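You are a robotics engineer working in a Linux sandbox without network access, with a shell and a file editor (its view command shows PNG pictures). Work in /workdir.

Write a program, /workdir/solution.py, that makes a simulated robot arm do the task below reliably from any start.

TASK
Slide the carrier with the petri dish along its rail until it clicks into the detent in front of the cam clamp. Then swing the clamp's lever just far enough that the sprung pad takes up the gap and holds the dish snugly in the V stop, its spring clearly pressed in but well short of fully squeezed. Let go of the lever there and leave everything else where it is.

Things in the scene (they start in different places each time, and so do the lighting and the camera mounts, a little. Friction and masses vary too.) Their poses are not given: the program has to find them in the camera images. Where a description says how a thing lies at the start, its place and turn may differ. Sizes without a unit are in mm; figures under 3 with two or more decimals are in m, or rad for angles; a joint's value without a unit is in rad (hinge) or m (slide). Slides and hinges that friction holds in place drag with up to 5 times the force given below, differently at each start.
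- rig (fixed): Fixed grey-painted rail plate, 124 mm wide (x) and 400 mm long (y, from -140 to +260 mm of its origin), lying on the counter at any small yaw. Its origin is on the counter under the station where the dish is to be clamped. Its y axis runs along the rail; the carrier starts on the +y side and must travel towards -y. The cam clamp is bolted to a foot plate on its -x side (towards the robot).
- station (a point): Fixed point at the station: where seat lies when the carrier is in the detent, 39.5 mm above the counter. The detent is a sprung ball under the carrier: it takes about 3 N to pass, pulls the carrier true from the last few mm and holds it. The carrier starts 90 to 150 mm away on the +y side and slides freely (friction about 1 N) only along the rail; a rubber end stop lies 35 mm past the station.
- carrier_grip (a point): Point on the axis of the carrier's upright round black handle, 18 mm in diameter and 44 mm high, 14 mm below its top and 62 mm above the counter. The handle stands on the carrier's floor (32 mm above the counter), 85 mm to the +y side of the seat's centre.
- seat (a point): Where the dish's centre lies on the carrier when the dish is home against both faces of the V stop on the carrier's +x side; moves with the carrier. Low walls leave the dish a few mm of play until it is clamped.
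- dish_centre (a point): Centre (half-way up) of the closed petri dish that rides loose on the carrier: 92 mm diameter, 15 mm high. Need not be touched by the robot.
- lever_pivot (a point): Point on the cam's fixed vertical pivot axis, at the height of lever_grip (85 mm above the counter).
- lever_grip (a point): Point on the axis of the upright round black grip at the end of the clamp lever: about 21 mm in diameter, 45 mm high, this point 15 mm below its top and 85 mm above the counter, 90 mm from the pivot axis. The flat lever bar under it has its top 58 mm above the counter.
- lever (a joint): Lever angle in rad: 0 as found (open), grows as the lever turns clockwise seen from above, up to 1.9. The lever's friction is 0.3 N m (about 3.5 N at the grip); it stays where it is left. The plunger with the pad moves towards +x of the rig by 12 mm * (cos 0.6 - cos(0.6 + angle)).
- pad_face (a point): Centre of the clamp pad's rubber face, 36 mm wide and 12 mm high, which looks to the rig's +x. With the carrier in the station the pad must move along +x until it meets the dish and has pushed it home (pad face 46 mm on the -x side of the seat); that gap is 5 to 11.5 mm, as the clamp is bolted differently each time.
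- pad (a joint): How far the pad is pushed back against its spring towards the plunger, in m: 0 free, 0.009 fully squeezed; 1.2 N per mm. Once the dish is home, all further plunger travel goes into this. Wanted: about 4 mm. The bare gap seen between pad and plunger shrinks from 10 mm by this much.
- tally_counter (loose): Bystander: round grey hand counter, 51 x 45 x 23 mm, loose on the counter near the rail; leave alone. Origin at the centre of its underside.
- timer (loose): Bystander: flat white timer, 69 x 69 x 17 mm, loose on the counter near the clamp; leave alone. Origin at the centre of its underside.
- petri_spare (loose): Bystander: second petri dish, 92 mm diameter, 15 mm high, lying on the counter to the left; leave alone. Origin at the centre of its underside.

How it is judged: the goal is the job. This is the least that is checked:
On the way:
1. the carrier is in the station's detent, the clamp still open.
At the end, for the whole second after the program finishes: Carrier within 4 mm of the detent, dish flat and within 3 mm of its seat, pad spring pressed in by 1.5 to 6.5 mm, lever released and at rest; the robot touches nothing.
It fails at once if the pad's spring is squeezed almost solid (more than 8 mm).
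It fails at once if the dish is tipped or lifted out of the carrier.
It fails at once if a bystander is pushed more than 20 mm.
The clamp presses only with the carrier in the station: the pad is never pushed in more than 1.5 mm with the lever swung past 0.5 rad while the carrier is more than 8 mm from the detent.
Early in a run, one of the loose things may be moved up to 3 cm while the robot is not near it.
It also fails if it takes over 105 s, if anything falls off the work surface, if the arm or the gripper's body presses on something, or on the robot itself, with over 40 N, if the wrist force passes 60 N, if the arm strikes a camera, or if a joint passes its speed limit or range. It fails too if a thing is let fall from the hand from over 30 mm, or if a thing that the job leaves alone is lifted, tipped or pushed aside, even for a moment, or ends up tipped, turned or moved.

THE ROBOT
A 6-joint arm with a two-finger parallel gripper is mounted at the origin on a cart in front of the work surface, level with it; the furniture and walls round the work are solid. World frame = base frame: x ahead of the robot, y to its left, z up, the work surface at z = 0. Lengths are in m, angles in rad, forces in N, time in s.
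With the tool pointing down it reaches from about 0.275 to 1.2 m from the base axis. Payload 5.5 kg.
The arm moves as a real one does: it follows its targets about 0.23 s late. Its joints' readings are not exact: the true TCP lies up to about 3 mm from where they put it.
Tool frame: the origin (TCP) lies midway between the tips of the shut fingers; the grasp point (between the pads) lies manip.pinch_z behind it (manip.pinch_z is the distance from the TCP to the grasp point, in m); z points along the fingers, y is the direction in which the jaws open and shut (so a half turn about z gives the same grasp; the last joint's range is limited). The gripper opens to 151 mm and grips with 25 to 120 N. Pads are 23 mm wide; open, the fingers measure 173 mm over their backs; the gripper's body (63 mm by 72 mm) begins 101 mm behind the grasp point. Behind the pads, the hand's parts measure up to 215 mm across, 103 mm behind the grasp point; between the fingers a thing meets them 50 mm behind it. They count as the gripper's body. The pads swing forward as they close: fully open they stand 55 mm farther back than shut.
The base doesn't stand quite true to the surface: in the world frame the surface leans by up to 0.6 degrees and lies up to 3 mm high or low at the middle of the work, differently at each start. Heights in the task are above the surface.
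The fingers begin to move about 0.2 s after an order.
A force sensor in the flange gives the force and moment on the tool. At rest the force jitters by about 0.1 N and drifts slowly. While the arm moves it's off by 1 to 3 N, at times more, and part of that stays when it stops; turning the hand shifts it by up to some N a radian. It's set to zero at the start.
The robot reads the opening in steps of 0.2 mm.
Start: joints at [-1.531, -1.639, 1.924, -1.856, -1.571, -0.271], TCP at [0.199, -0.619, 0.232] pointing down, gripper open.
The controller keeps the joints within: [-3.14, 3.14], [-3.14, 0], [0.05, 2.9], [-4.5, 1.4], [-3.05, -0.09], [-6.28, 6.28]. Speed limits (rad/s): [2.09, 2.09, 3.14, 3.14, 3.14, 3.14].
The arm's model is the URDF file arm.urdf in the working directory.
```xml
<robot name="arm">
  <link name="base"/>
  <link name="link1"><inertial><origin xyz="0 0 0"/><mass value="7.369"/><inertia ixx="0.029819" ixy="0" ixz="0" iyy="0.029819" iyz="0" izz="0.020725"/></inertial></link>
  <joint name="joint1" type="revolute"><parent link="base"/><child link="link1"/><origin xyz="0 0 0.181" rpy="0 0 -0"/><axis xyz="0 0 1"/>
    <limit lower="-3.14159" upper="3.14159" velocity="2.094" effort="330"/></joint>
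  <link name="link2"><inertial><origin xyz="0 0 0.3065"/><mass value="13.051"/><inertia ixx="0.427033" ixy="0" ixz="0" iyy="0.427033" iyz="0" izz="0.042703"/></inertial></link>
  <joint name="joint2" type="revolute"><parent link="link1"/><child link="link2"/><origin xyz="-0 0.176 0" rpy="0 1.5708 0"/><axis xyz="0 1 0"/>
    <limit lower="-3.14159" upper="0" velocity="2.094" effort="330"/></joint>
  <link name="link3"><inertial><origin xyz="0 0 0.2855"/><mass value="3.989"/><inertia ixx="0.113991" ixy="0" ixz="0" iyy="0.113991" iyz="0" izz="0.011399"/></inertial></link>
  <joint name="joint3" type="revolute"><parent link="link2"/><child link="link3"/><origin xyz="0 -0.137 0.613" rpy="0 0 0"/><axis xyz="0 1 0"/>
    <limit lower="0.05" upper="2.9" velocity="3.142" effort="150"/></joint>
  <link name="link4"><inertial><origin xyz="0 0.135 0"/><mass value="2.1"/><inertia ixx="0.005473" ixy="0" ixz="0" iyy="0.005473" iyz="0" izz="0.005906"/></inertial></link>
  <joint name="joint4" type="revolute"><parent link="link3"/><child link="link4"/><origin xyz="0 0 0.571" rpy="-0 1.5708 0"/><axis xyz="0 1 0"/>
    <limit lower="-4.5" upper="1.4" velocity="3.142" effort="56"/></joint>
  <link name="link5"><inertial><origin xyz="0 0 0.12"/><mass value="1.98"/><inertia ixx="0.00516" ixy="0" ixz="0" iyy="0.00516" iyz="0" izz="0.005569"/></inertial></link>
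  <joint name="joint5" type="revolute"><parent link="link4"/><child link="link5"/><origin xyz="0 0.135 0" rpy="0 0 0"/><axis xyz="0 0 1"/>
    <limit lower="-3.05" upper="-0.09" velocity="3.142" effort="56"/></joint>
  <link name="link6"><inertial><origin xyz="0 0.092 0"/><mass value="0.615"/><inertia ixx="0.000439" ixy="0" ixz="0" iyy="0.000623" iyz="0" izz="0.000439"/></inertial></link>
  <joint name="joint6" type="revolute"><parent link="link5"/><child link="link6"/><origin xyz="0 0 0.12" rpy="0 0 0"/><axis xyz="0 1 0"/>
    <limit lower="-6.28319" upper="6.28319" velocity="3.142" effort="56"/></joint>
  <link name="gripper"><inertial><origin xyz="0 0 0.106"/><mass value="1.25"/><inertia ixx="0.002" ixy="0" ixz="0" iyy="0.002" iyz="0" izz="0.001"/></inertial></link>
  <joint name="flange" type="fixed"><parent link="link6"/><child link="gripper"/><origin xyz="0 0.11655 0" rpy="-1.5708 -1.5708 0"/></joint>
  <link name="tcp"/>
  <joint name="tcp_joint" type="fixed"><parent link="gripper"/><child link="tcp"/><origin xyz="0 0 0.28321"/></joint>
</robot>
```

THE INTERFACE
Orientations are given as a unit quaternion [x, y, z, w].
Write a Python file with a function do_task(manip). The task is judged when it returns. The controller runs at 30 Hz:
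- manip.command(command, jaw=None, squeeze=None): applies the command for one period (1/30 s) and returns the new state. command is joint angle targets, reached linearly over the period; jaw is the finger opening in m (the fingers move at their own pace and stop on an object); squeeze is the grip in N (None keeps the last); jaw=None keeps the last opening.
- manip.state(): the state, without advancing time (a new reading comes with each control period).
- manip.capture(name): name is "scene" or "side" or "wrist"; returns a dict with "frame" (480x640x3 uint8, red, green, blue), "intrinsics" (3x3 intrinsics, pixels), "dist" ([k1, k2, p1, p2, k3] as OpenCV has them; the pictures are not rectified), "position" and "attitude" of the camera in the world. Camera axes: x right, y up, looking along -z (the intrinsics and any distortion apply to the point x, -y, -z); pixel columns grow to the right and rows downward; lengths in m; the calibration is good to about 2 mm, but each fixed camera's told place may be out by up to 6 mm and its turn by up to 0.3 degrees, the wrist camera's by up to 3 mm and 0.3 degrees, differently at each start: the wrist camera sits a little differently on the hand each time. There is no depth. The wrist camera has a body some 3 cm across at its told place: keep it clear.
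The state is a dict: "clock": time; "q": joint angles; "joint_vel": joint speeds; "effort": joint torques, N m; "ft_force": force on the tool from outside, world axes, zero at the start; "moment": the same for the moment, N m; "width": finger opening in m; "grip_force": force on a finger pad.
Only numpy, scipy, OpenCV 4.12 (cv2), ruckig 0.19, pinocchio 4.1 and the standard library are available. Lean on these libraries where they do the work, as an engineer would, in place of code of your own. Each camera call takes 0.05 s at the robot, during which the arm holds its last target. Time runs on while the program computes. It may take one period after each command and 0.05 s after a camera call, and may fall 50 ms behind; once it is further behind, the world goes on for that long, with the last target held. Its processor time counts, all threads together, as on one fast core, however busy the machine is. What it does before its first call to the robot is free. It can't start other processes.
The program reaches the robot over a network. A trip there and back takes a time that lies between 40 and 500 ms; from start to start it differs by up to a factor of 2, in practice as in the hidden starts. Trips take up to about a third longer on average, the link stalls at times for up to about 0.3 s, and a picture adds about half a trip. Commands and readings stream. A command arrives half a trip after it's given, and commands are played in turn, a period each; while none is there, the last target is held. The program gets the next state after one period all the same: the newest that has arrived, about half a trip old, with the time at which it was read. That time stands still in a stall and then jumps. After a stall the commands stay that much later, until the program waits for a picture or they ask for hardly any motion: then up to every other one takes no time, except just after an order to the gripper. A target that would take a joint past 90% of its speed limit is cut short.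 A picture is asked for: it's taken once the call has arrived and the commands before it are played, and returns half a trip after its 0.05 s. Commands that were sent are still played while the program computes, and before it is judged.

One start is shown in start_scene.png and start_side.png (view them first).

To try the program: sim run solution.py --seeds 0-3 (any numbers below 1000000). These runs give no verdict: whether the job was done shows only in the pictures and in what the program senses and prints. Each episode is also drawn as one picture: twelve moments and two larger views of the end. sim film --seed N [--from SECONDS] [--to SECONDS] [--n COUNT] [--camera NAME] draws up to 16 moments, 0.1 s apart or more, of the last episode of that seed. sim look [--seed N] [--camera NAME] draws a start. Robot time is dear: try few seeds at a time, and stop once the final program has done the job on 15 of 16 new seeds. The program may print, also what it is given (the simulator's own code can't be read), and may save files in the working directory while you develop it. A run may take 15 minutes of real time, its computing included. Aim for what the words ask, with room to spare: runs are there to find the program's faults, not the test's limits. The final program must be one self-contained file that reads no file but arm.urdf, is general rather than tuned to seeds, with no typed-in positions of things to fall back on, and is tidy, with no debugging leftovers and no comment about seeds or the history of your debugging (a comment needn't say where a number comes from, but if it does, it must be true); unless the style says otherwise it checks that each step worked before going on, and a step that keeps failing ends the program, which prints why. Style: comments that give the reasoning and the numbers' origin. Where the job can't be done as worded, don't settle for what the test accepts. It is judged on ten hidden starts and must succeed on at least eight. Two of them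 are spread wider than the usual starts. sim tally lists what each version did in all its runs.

View /workdir/start_scene.png

View /workdir/start_side.png

```bash
cd /workdir; ls -la; sim --help; sim run --help; sim look --help; sim film --help; nproc; python3 -V
```

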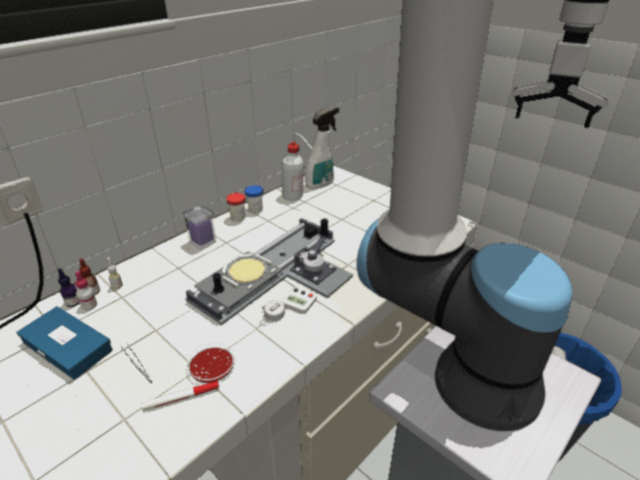

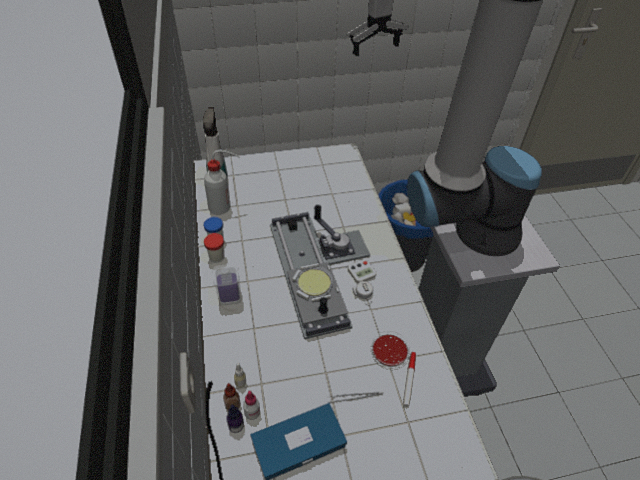

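```text
total 944
drwxr-xr-x  3 agent agent   4096 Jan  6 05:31 .
drwxr-xr-x 23 root  root    4096 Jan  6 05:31 ..
-rw-r--r--  1 agent agent   2863 Jan  1  1970 arm.urdf
drwxr-xr-x  2 agent agent   4096 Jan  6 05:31 pics
-rw-r--r--  1 agent agent 419885 Jan  1  1970 start_scene.png
-rw-r--r--  1 agent agent 524789 Jan  1  1970 start_side.png
usage: sim [-h] {run,look,film,tally} ...

positional arguments:
  {run,look,film,tally}

options:
  -h, --help            show this help message and exit
usage: sim run [-h] [--seeds SEEDS] [--film] program

positional arguments:
  program

options:
  -h, --help     show this help message and exit
  --seeds SEEDS
  --film
usage: sim look [-h] [--seed SEED] [--camera CAMERA]

options:
  -h, --help       show this help message and exit
  --seed SEED
  --camera CAMERA
usage: sim film [-h] [--seed SEED] [--from START] [--to STOP] [--n N]
                [--camera CAMERA]

options:
  -h, --help       show this help message and exit
  --seed SEED
  --from START
  --to STOP
  --n N
  --camera CAMERA
4
Python 3.13.15
```

```bash
cd /workdir; ls pics; for s in 1 2 3; do sim look --seed $s; done; sim look --seed 1 --camera wrist; ls pics; sim tally
```

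```text
picture: /workdir/pics/look_1.png
picture: /workdir/pics/look_2.png
picture: /workdir/pics/look_3.png
picture: /workdir/pics/look_4.png
look_1.png
look_2.png
look_3.png
look_4.png
no runs yet
```

View /workdir/pics/look_1.png

View /workdir/pics/look_2.png

View /workdir/pics/look_3.png

View /workdir/pics/look_4.png

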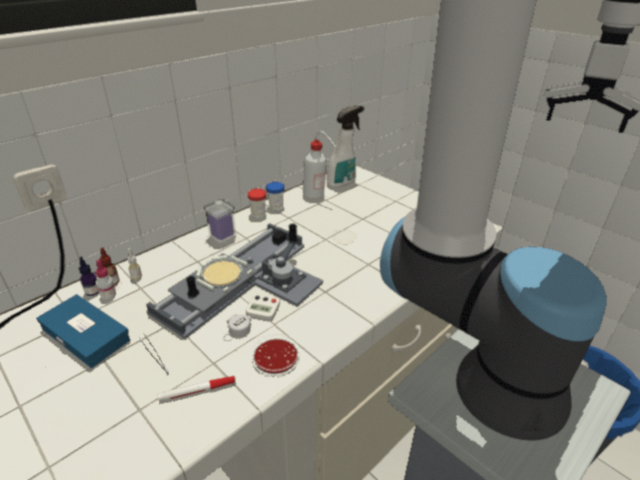

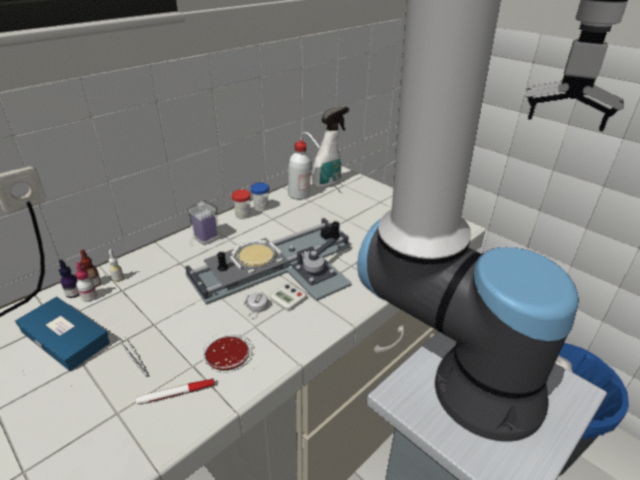

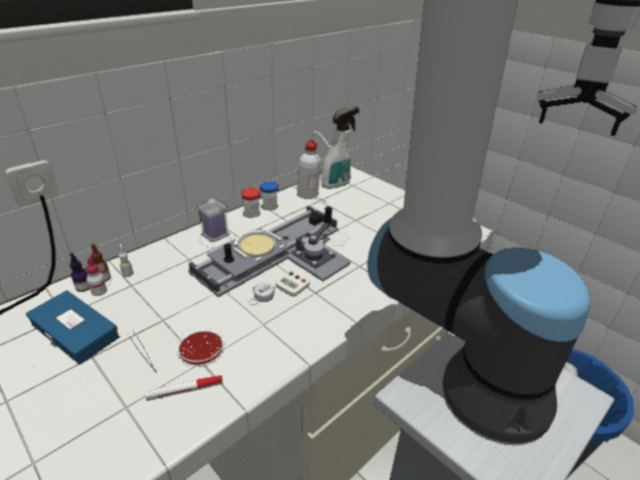

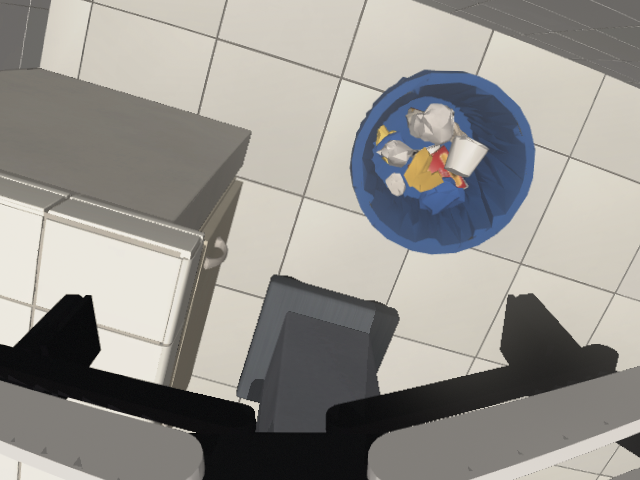

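```bash
cd /workdir; mkdir -p dev; cat > p0.py <<'E'
import numpy as np, pickle, pinocchio as pin, time
np.set_printoptions(precision=4,suppress=True)
def do_task(m):
    s=m.state(); print(s, m.pinch_z, [a for a in dir(m) if not a.startswith('_')])
    M=pin.buildModelFromUrdf('arm.urdf'); D=M.createData()
    pin.framesForwardKinematics(M,D,np.array(s['q'])); T=D.oMf[M.getFrameId('tcp')]; print(T)
    out={}
    from scipy.spatial.transform import Rotation as R
    for n in ('scene','side','wrist'):
        c=m.capture(n); out[n]=c; print(n,{k:v for k,v in c.items() if k!='frame'}, m.state()['clock'])
    c=out['wrist']; print(T.rotation.T@(c['position']-T.translation), T.rotation.T@R.from_quat(c['attitude']).as_matrix())
    pickle.dump(out,open('dev/p0.pkl','wb'))
E
sim run p0.py --seeds 0; ls dev pics
```

```text
seed 0: ran (3.53 s)
  peaks (forces smoothed over 0.04 s; joint_speed as a share of its limit): {'wrist_N': 0.04, 'joint_speed': 0.0}
  printed:
    {'clock': 0.0, 'q': array([-1.531 , -1.6387,  1.9242, -1.8563, -1.5708, -0.271 ]), 'joint_vel': array([ 0.0015, -0.0008, -0.003 , -0.001 , -0.0023,  0.0001]), 'effort': array([ -0.1721, -40.0631, -47.2832,  -4.5452,  -0.012 ,   0.0057]), 'ft_force': array([0., 0., 0.]), 'moment': array([-0.0001, -0.001 ,  0.0006]), 'grip_force': 0.0, 'width': 0.15079199999999998} 0.018 ['Unreachable', 'capture', 'command', 'pinch_z', 'state']
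      R =
        0.305828    -0.952087 -8.41318e-06
       -0.952087    -0.305828  1.11683e-05
    -1.32062e-05  4.59449e-06           -1
      p = 0.198774 -0.61887 0.232005
    
    scene {'intrinsics': array([[456.6298,   0.    , 310.0712],
           [  0.    , 456.6298, 237.8884],
           [  0.    ,   0.    ,   1.    ]]), 'dist': array([-0.0136,  0.    ,  0.    ,  0.    ,  0.    ]), 'position': array([-0.1473,  0.5912,  0.6832]), 'attitude': array([-0.1863,  0.4275,  0.8218, -0.3274])} 0.55
    side {'intrinsics': array([[487.0557,   0.    , 317.096 ],
           [  0.    , 487.0557, 235.8101],
           [  0.    ,   0.    ,   1.    ]]), 'dist': array([-0.0421,  0.    ,  0.    ,  0.    ,  0.    ]), 'position': array([0.6896, 0.8591, 1.0452]), 'attitude': array([0.0383, 0.3675, 0.9233, 0.1046])} 1.2583
    wrist {'intrinsics': array([[520.095 ,   0.    , 314.723 ],
           [  0.    , 520.095 , 239.8547],
           [  0.    ,   0.    ,   1.    ]]), 'dist': array([-0.1124,  0.    ,  0.    ,  0.    ,  0.    ]), 'position': array([ 0.2218, -0.7063,  0.4545]), 'attitude': array([ 0.0263, -0.1681,  0.9736, -0.1523])} 1.9917
    [ 0.0903  0.0048 -0.2225] [[-0.0004  0.9421  0.3352]
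     [ 1.      0.0004  0.0001]
     [-0.      0.3352 -0.9421]]
1 run
dev:
p0.pkl

pics:
look_1.png
look_2.png
look_3.png
look_4.png
```

```bash
cd /workdir; cat > dev/u.py <<'E'
import numpy as np, cv2, pickle
from scipy.spatial.transform import Rotation as R
np.set_printoptions(precision=4,suppress=True,linewidth=160)
def proj(c,P):
    Rc=R.from_quat(c['attitude']).as_matrix()@np.diag([1,-1,-1])
    p=(np.asarray(P,float)-c['position'])@Rc
    x=p[...,:2]/p[...,2:]; r2=(x**2).sum(-1,keepdims=True)
    x=x*(1+c['dist'][0]*r2); K=c['intrinsics']
    return x*[K[0,0],K[1,1]]+K[:2,2]
def ray(c,uv,z):
    Rc=R.from_quat(c['attitude']).as_matrix()@np.diag([1,-1,-1])
    x=cv2.undistortPoints(np.array(uv,float).reshape(-1,1,2),c['intrinsics'],c['dist']).reshape(-1,2)
    d=np.c_[x,np.ones(len(x))]@Rc.T
    return c['position']+d*((z-c['position'][2])/d[:,2:])
def top(c,z,x0,x1,y0,y1,res):
    X,Y=np.meshgrid(np.arange(x1,x0,-res),np.arange(y1,y0,-res),indexing='ij')
    uv=proj(c,np.stack([X,Y,X*0+z],-1)).astype(np.float32)
    return cv2.remap(c['frame'],uv[...,0],uv[...,1],cv2.INTER_CUBIC)
def save(n,im): cv2.imwrite(n,im[...,::-1] if im.ndim==3 else im)
E
cd dev; python3 -c "
from u import *
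o=pickle.load(open('p0.pkl','rb'))
save('t.png',np.vstack([top(o[n],.03,.25,.9,-.5,.6,.001) for n in ('scene','side')]))
print(ray(o['side'],[[314,282]],.04),ray(o['side'],[[323,300]],.076),ray(o['side'],[[317,207]],.1))
"
```

View /workdir/dev/t.png

```text
[[0.5301 0.0916 0.04  ]] [[0.5265 0.1781 0.076 ]] [[ 0.4732 -0.122   0.1   ]]
```

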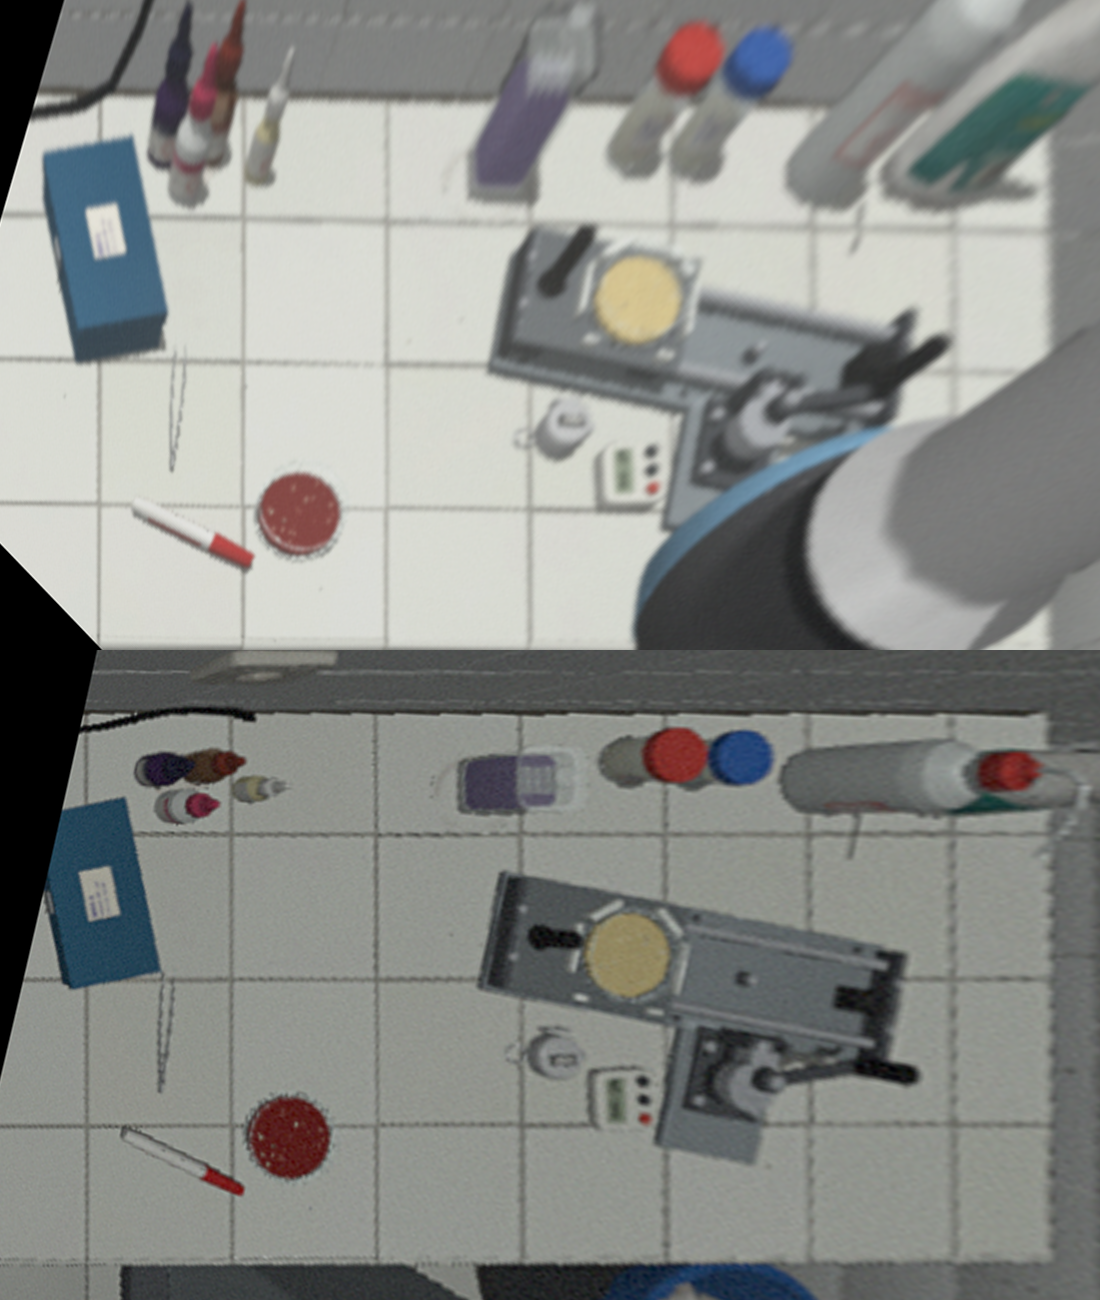

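```bash
cd /workdir; cat > p1.py <<'E'
import numpy as np, pickle, pinocchio as pin, time
np.set_printoptions(precision=4,suppress=True)
M=pin.buildModelFromUrdf('arm.urdf'); D=M.createData(); F=M.getFrameId('tcp')
def pose(p,yaw,tilt=0):
    c,s=np.cos(yaw),np.sin(yaw)
    return pin.SE3(np.array([[c,s,0],[s,-c,0],[0,0,-1.]])@pin.exp3(np.array([0,tilt,0.])),np.array(p,float))
def ik(T,q):
    q=q.copy()
    for i in range(100):
        pin.framesForwardKinematics(M,D,q); e=pin.log6(D.oMf[F].actInv(T)).vector
        if np.linalg.norm(e)<1e-7: break
        d=np.linalg.solve(pin.computeFrameJacobian(M,D,q,F),e); q+=d*min(1,.3/abs(d).max())
    return q
def do_task(m):
    q=np.array(m.state()['q']); out=[]
    def go(T,jaw=None):
        nonlocal q
        g=ik(T,q); n=int(30*max(.8,1.875*abs(g-q).max()/1.2))
        for i in range(1,n+1):
            t=i/n; m.command(q+(g-q)*(10*t**3-15*t**4+6*t**5),jaw=jaw)
        q=g
        for i in range(18): m.command(q)
    def cap():
        c=m.capture('wrist'); c['s']=m.state(); c['qc']=q; out.append(c); print(c['s']['clock'],c['position'],c['s']['q']-q,c['s']['ft_force'])
    for n in('scene','side'): out.append(m.capture(n))
    go(pose([.2,-.62,.33],-1.26))
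    go(pose([.48,0.0,.33],0)); cap()
    go(pose([.52,0.0,.2],0)); cap()
    go(pose([.52,0.14,.13],0)); cap()
    go(pose([.46,-0.04,.13],0)); cap()
    go(pose([.46,-0.04,.13],0,.34)); cap()
    go(pose([.46,-0.04,.13],0,-.34)); cap()
    go(pose([.49,-0.04,.13],1.57),.04); cap()
    go(pose([.49,-0.08,.13],1.57),.04); cap()
    go(pose([.49,0.0,.13],-1.57),.04); cap()
    pickle.dump(out,open('dev/p1.pkl','wb'))
E
sim run p1.py --seeds 0; cd dev; python3 -c "
from u import *
o=pickle.load(open('p1.pkl','rb'))[2:]
f=[c['frame'] for c in o]
save('t.png',np.vstack([np.hstack(f[i:i+3]) for i in (0,3,6)]))
"
```

View /workdir/dev/t.png

```text
seed 0: ran (30.91 s)
  peaks (forces smoothed over 0.04 s; joint_speed as a share of its limit): {'wrist_N': 2.5, 'joint_speed': 0.55}
  printed:
    5.85 [ 0.5703 -0.005   0.5525] [-0.  0. -0.  0. -0.  0.] [-6.0036 -3.1304 -0.325 ]
    7.9583 [ 0.6102 -0.0049  0.4228] [-0.     -0.     -0.      0.0001 -0.      0.    ] [-5.6577 -2.3333 -0.042 ]
    10.125 [0.6103 0.135  0.3526] [-0. -0. -0.  0. -0. -0.] [-6.1575 -3.4187  0.1467]
    12.3 [ 0.5504 -0.0447  0.3525] [ 0.  0. -0. -0. -0.  0.] [-5.6748 -2.2841 -0.5967]
    14.4583 [ 0.471  -0.0449  0.3699] [ 0.      0.0001 -0.      0.     -0.      0.    ] [-5.8119 -2.4039 -1.5205]
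    16.675 [ 0.6192 -0.0449  0.3097] [-0.     -0.0001  0.     -0.      0.     -0.    ] [-6.534  -2.5516  1.6025]
    20.6583 [0.4949 0.0503 0.3525] [ 0. -0.  0.  0. -0.  0.] [-4.1857 -9.9545 -0.2964]
    22.8333 [0.4949 0.0103 0.3525] [ 0.  0.  0. -0. -0. -0.] [-3.6927 -9.5201 -0.0858]
    29.3833 [ 0.4852 -0.0903  0.3525] [ 0. -0. -0.  0.  0. -0.] [ 1.81   -0.6116 -0.4168]
seed 0 drawn, picture: /workdir/pics/film_2_0.png
1 run
```

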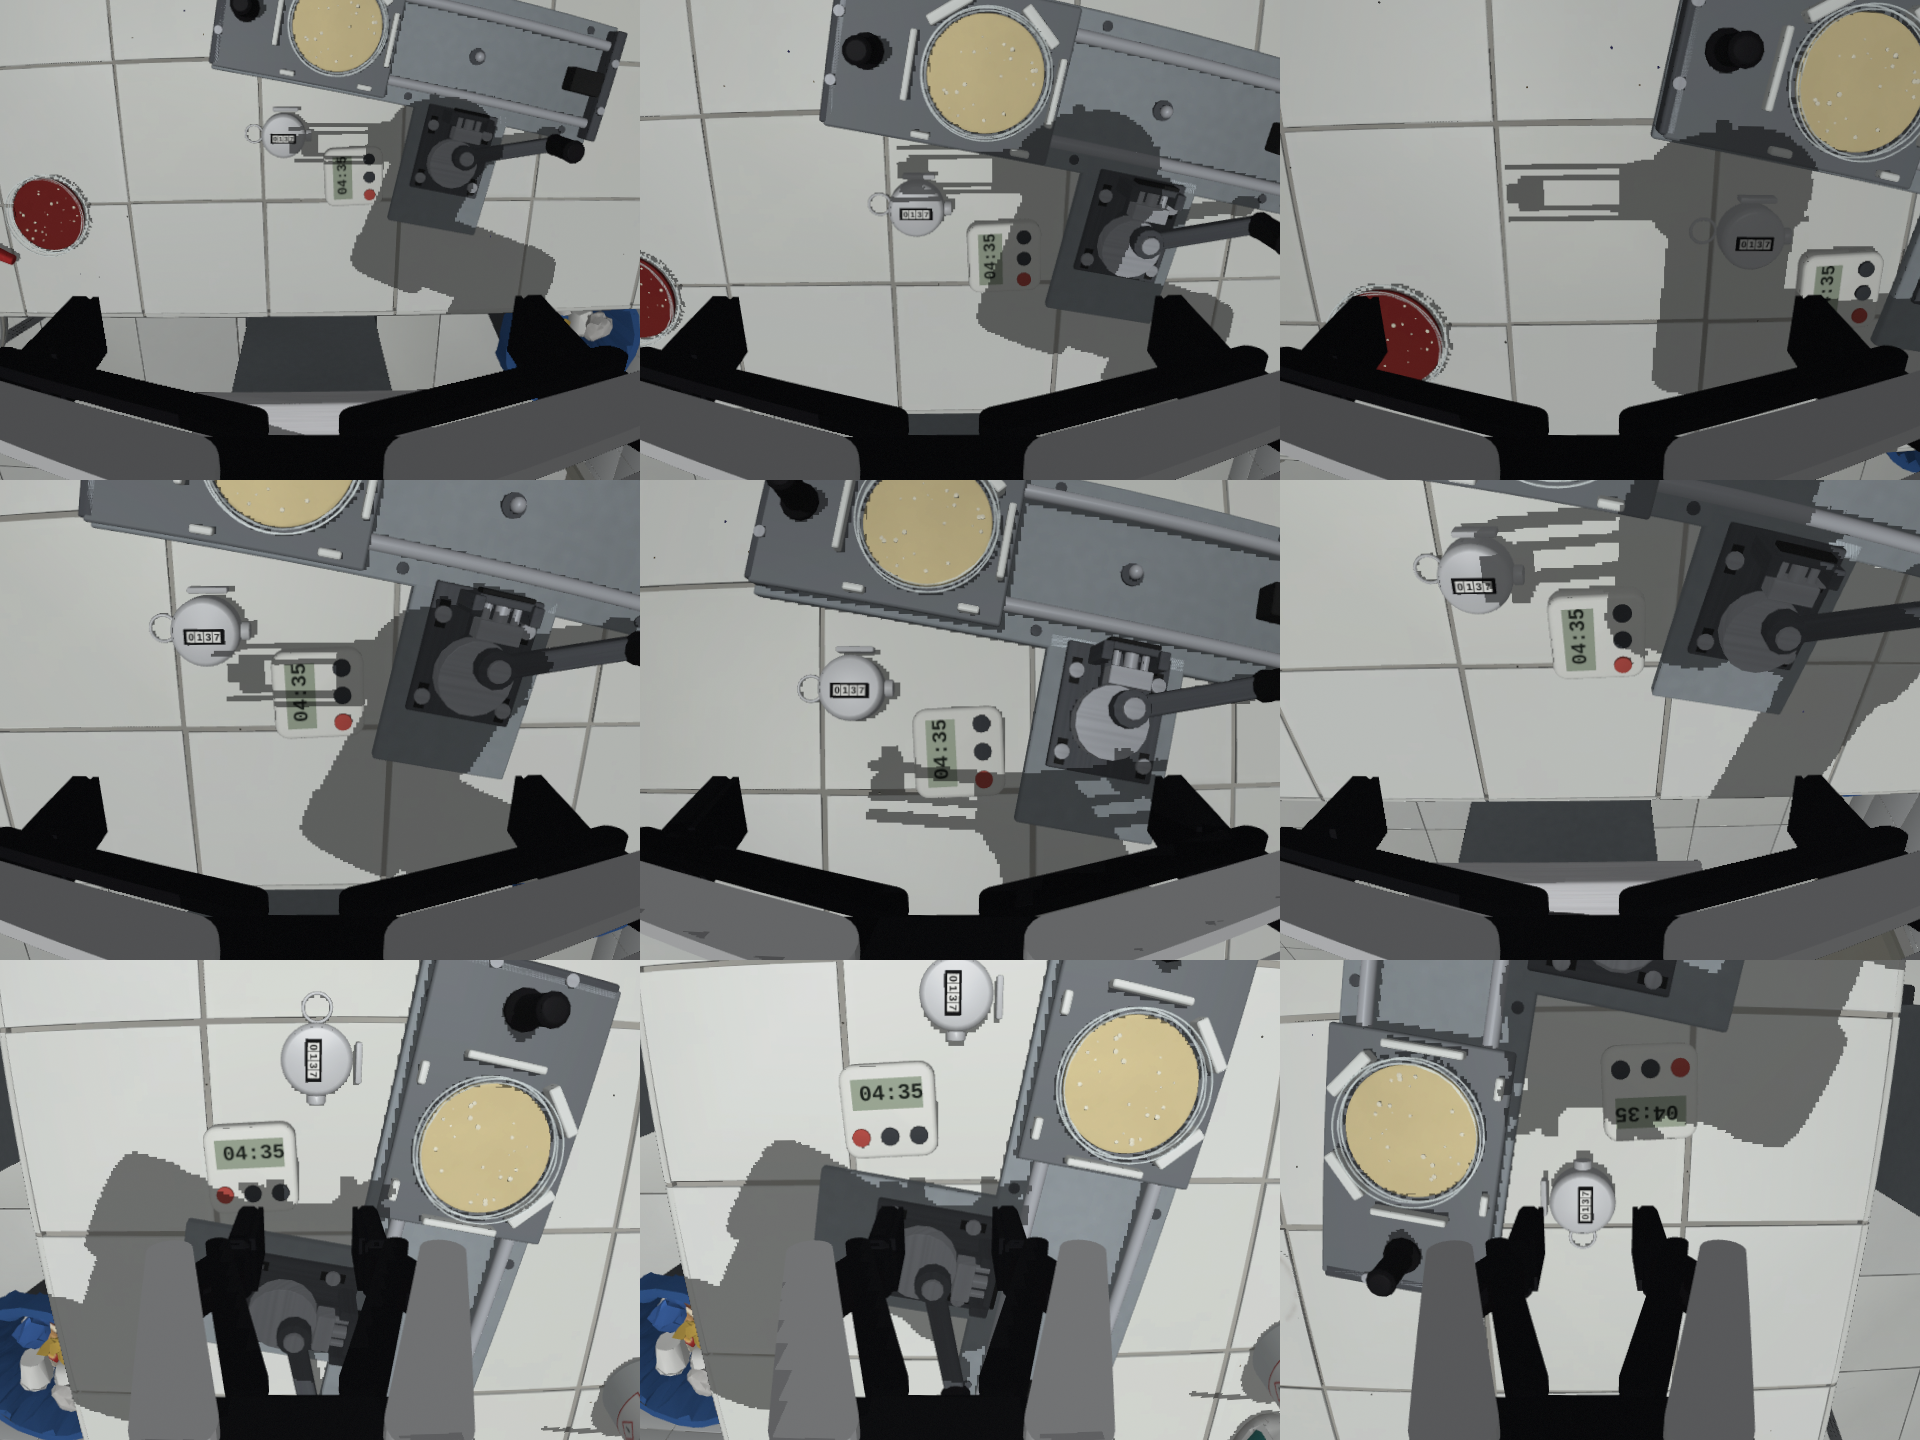

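```bash
cd /workdir/dev; python3 -c "
from u import *
o=pickle.load(open('p1.pkl','rb'))[2:]
def g(im): return (255*(im/255.)**.6).astype(np.uint8)
f=[g(top(o[i],.046,.40,.58,-.16,.04,.00025)) for i in (0,1,3,4)]
save('t.png',np.vstack([np.hstack(f[i:i+2]) for i in (0,2)]))
"
```

View /workdir/dev/t.png

View /workdir/pics/film_2_0.png

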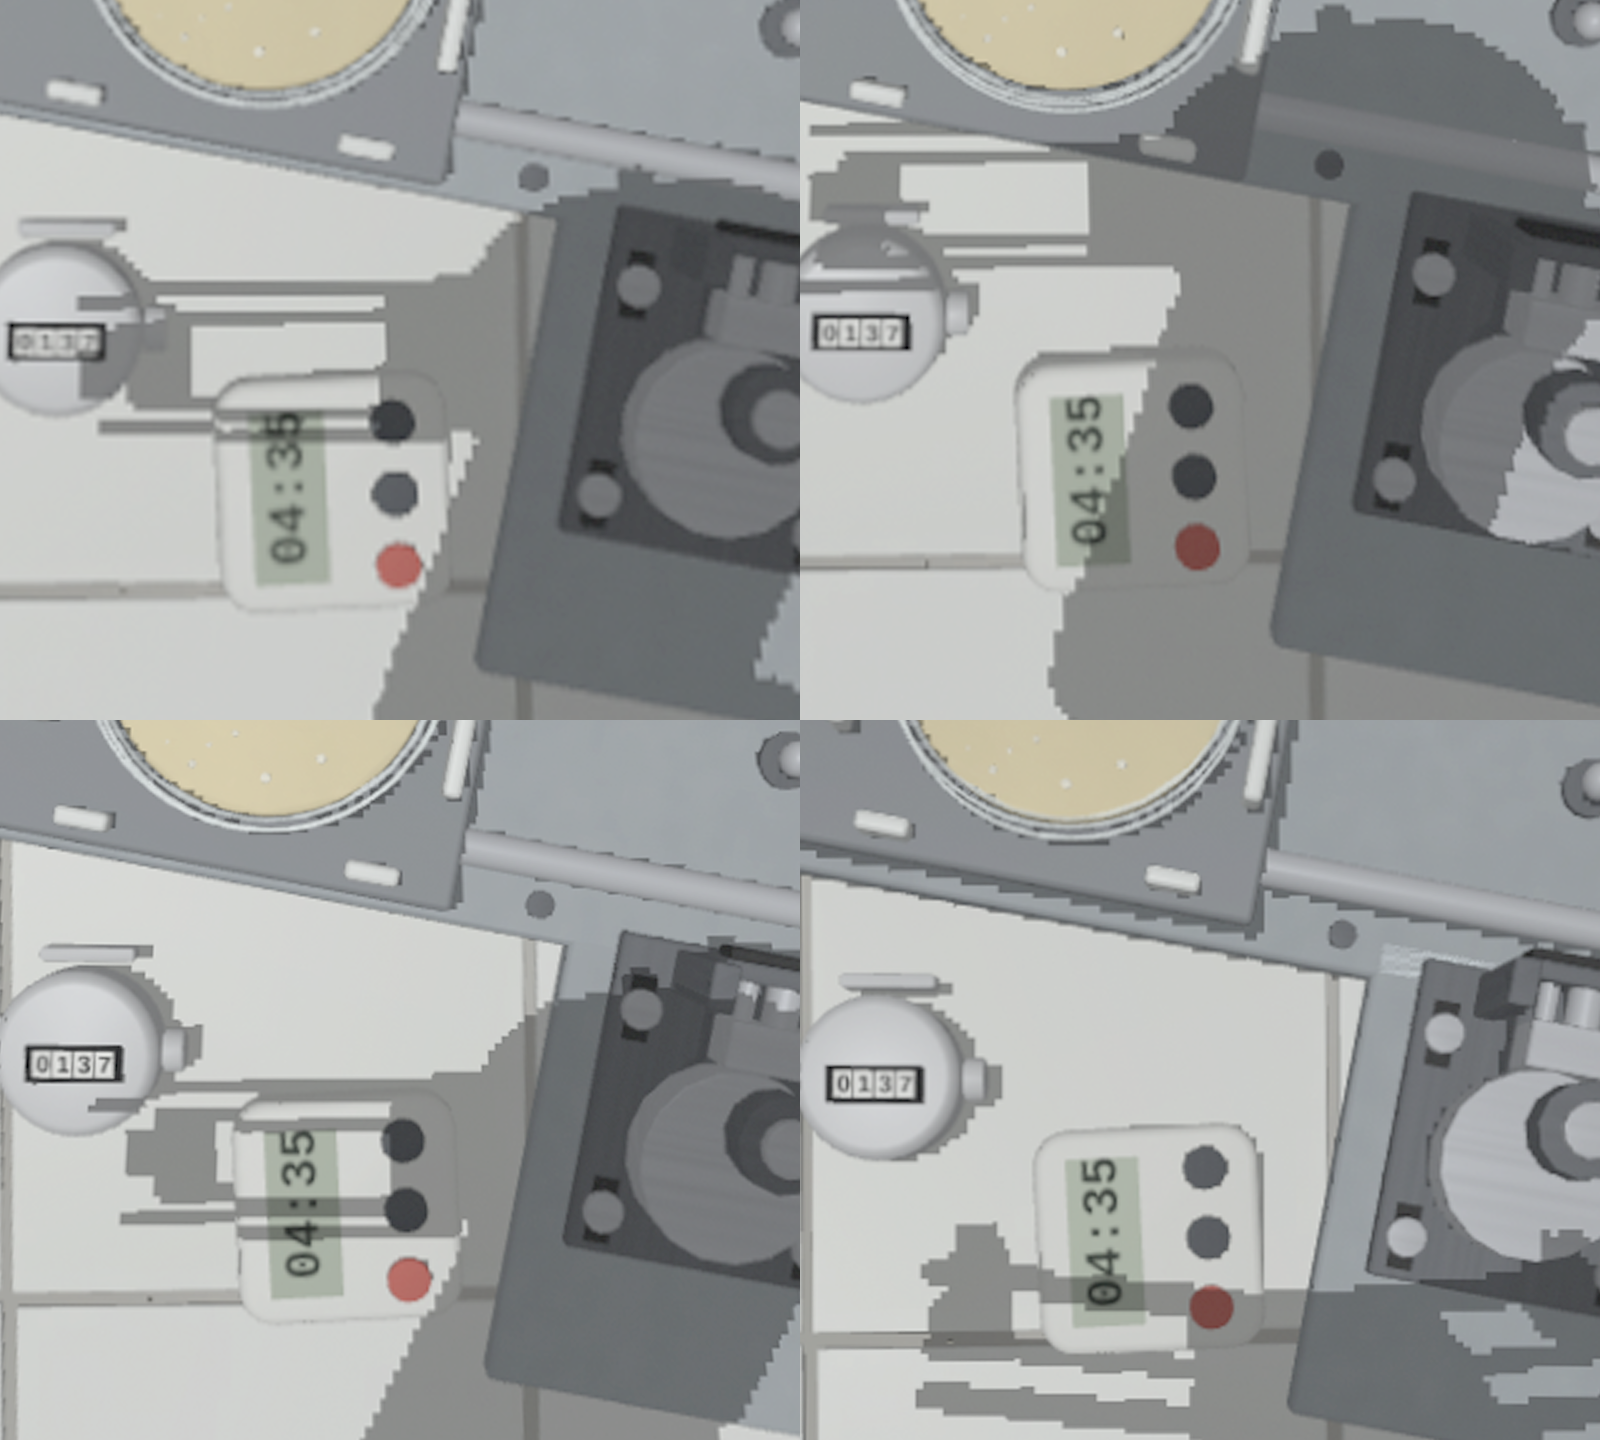

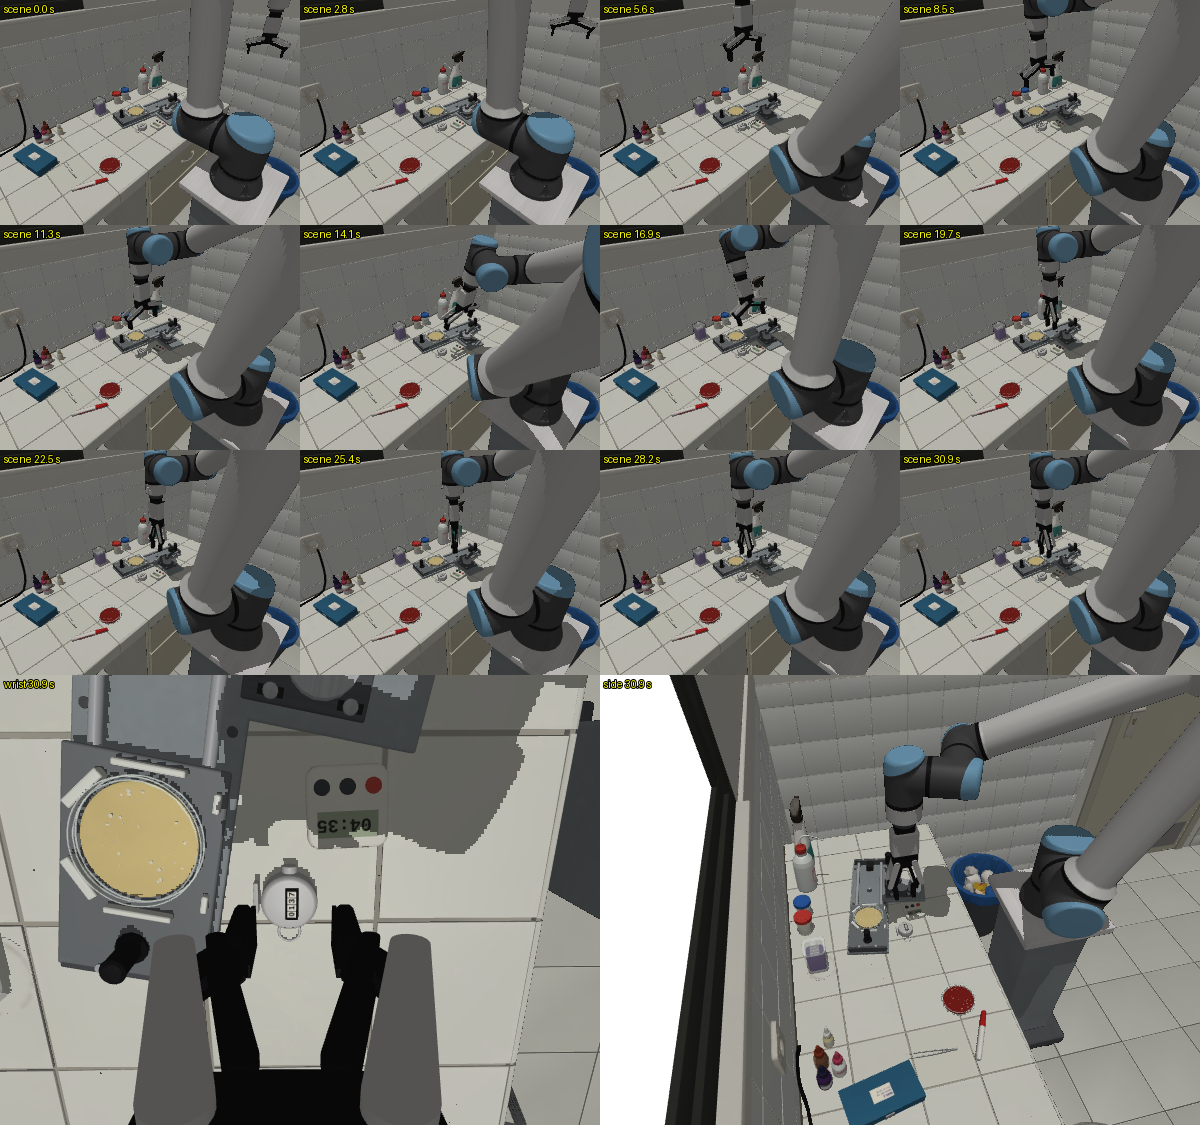

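```bash
cd /workdir/dev; python3 -c "
from u import *
o=pickle.load(open('p1.pkl','rb'))[2:]
def g(im): return (255*(im/255.)**.6).astype(np.uint8)
f=[g(top(o[i],.046,.42,.60,-.27,-.07,.00025)) for i in (0,1,3,4)]
save('t.png',np.vstack([np.hstack(f[i:i+2]) for i in (0,2)]))
"
```

View /workdir/dev/t.png

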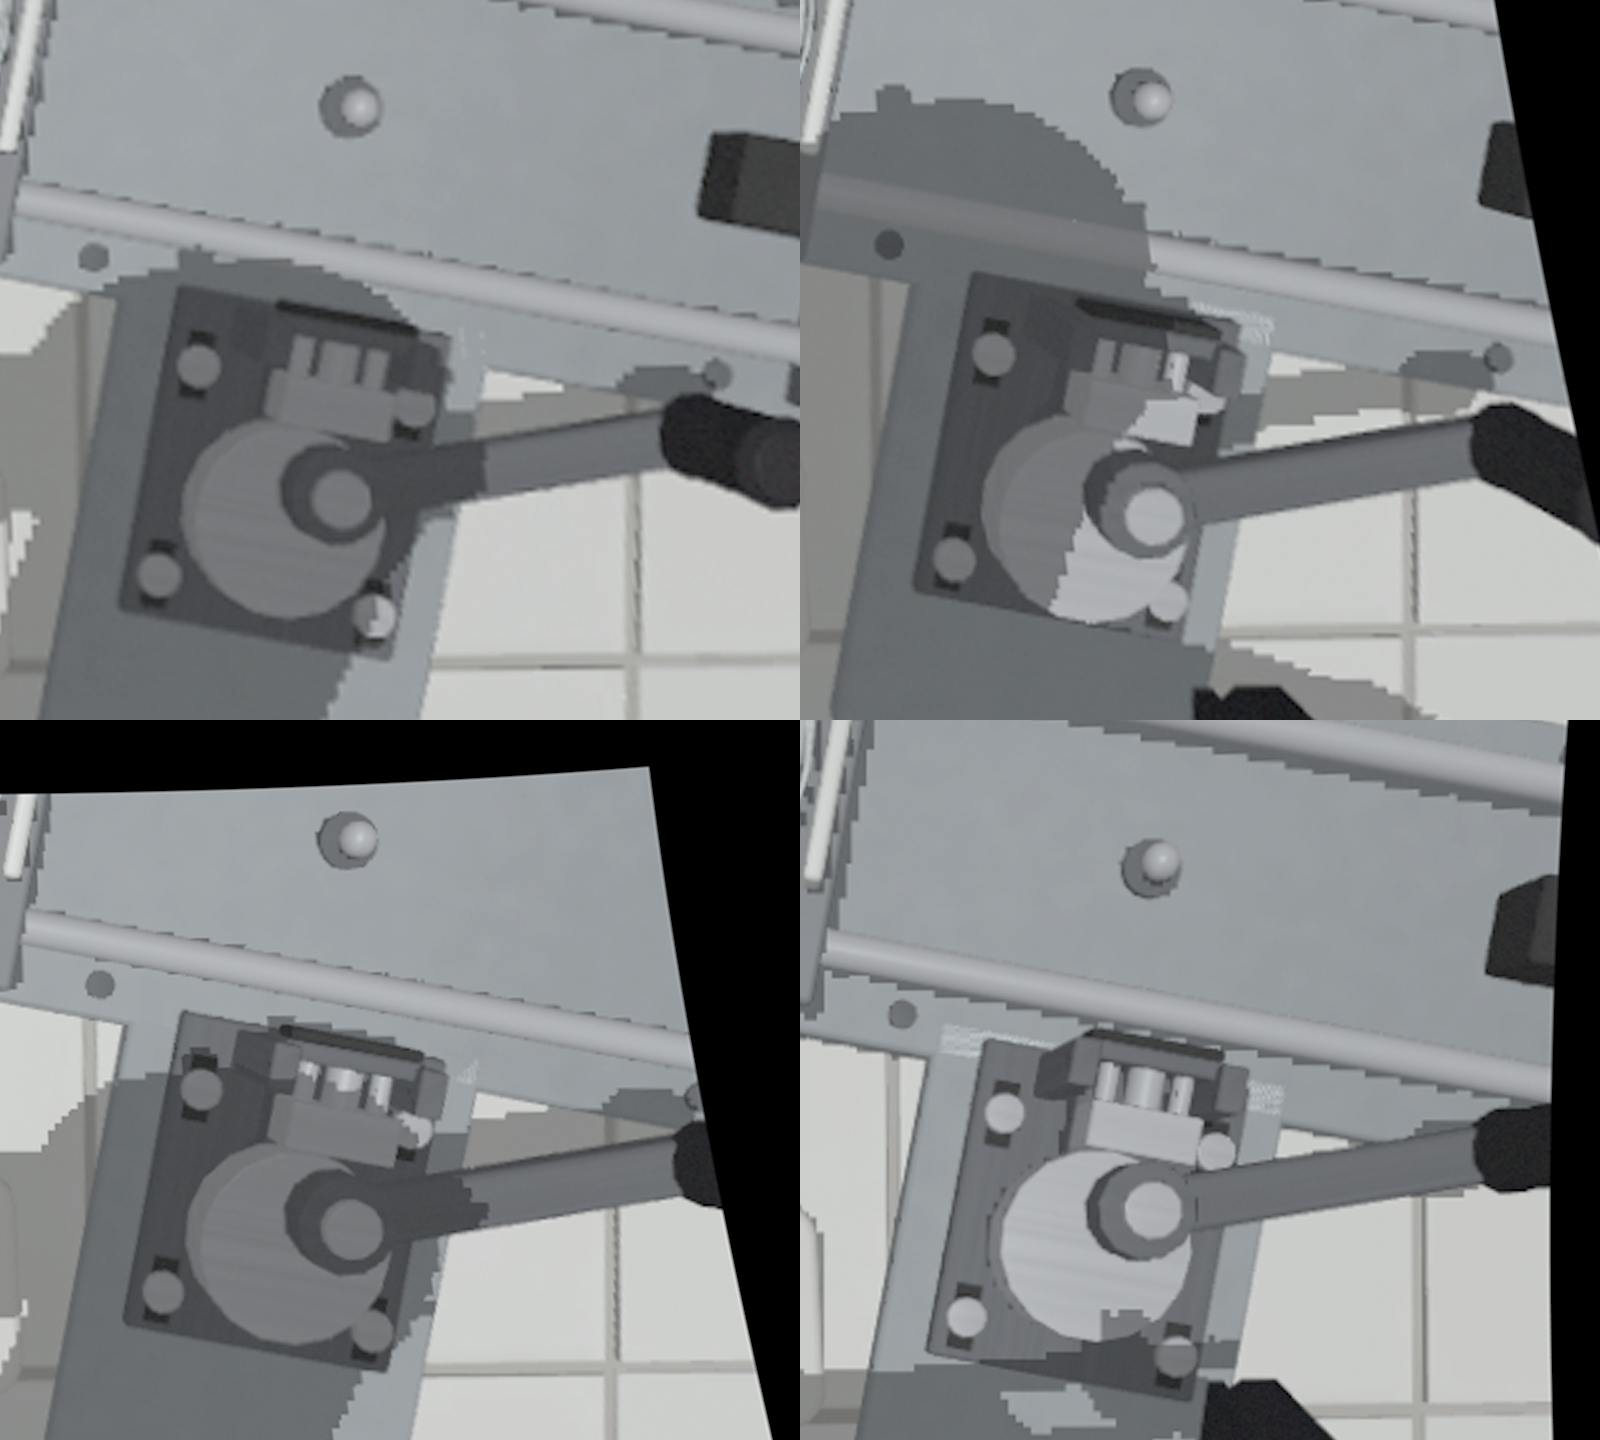

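```bash
cd /workdir/dev; cat >> u.py <<'E'
def tri(cs,uvs):
    A=np.zeros((3,3));b=np.zeros(3)
    for c,uv in zip(cs,uvs):
        d=ray(c,[uv],0)[0]-c['position']; d/=np.linalg.norm(d); P=np.eye(3)-np.outer(d,d); A+=P;b+=P@c['position']
    return np.linalg.solve(A,b)
def rtop(c,rig,z,x0,x1,y0,y1,res,grid=.01,gam=.6):
    X,Y=np.meshgrid(np.arange(x1,x0,-res),np.arange(y1,y0,-res),indexing='ij')
    cs,sn=np.cos(rig[2]),np.sin(rig[2])
    uv=proj(c,np.stack([rig[0]+cs*X-sn*Y,rig[1]+sn*X+cs*Y,X*0+z],-1)).astype(np.float32)
    im=cv2.remap(c['frame'],uv[...,0],uv[...,1],cv2.INTER_CUBIC)
    im=(255*(im/255.)**gam).astype(np.uint8)
    for x in np.arange(np.ceil(x0/grid),x1/grid):
        for y in np.arange(np.ceil(y0/grid),y1/grid):
            cv2.circle(im,(int(round((y1-y*grid)/res)),int(round((x1-x*grid)/res))),3 if x%5==0 and y%5==0 else 1,(255,0,0),-1)
    return im
E
python3 -c "
from u import *
o=pickle.load(open('p1.pkl','rb'))[2:]
print(tri([o[0],o[1],o[3],o[4]],[[477,57],[523,111],[513,26],[493,95]]))
print(tri([o[0],o[1],o[3],o[4]],[[466,159],[510,246],[497,192],[494,229]]))
print(tri([o[0],o[1],o[3],o[4],o[7],o[8]],[[408,96],[434,160],[403,88],[396,151],[374,228],[237,48]]))
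print(tri([o[0],o[1],o[2],o[6]],[[241,4],[216,50],[467,47],[553,50]]))
"
```

```text
[ 0.572  -0.1691  0.0121]
[ 0.4772 -0.1511  0.0626]
[ 0.5328 -0.0985  0.0207]
[0.6158 0.0573 0.0802]
```

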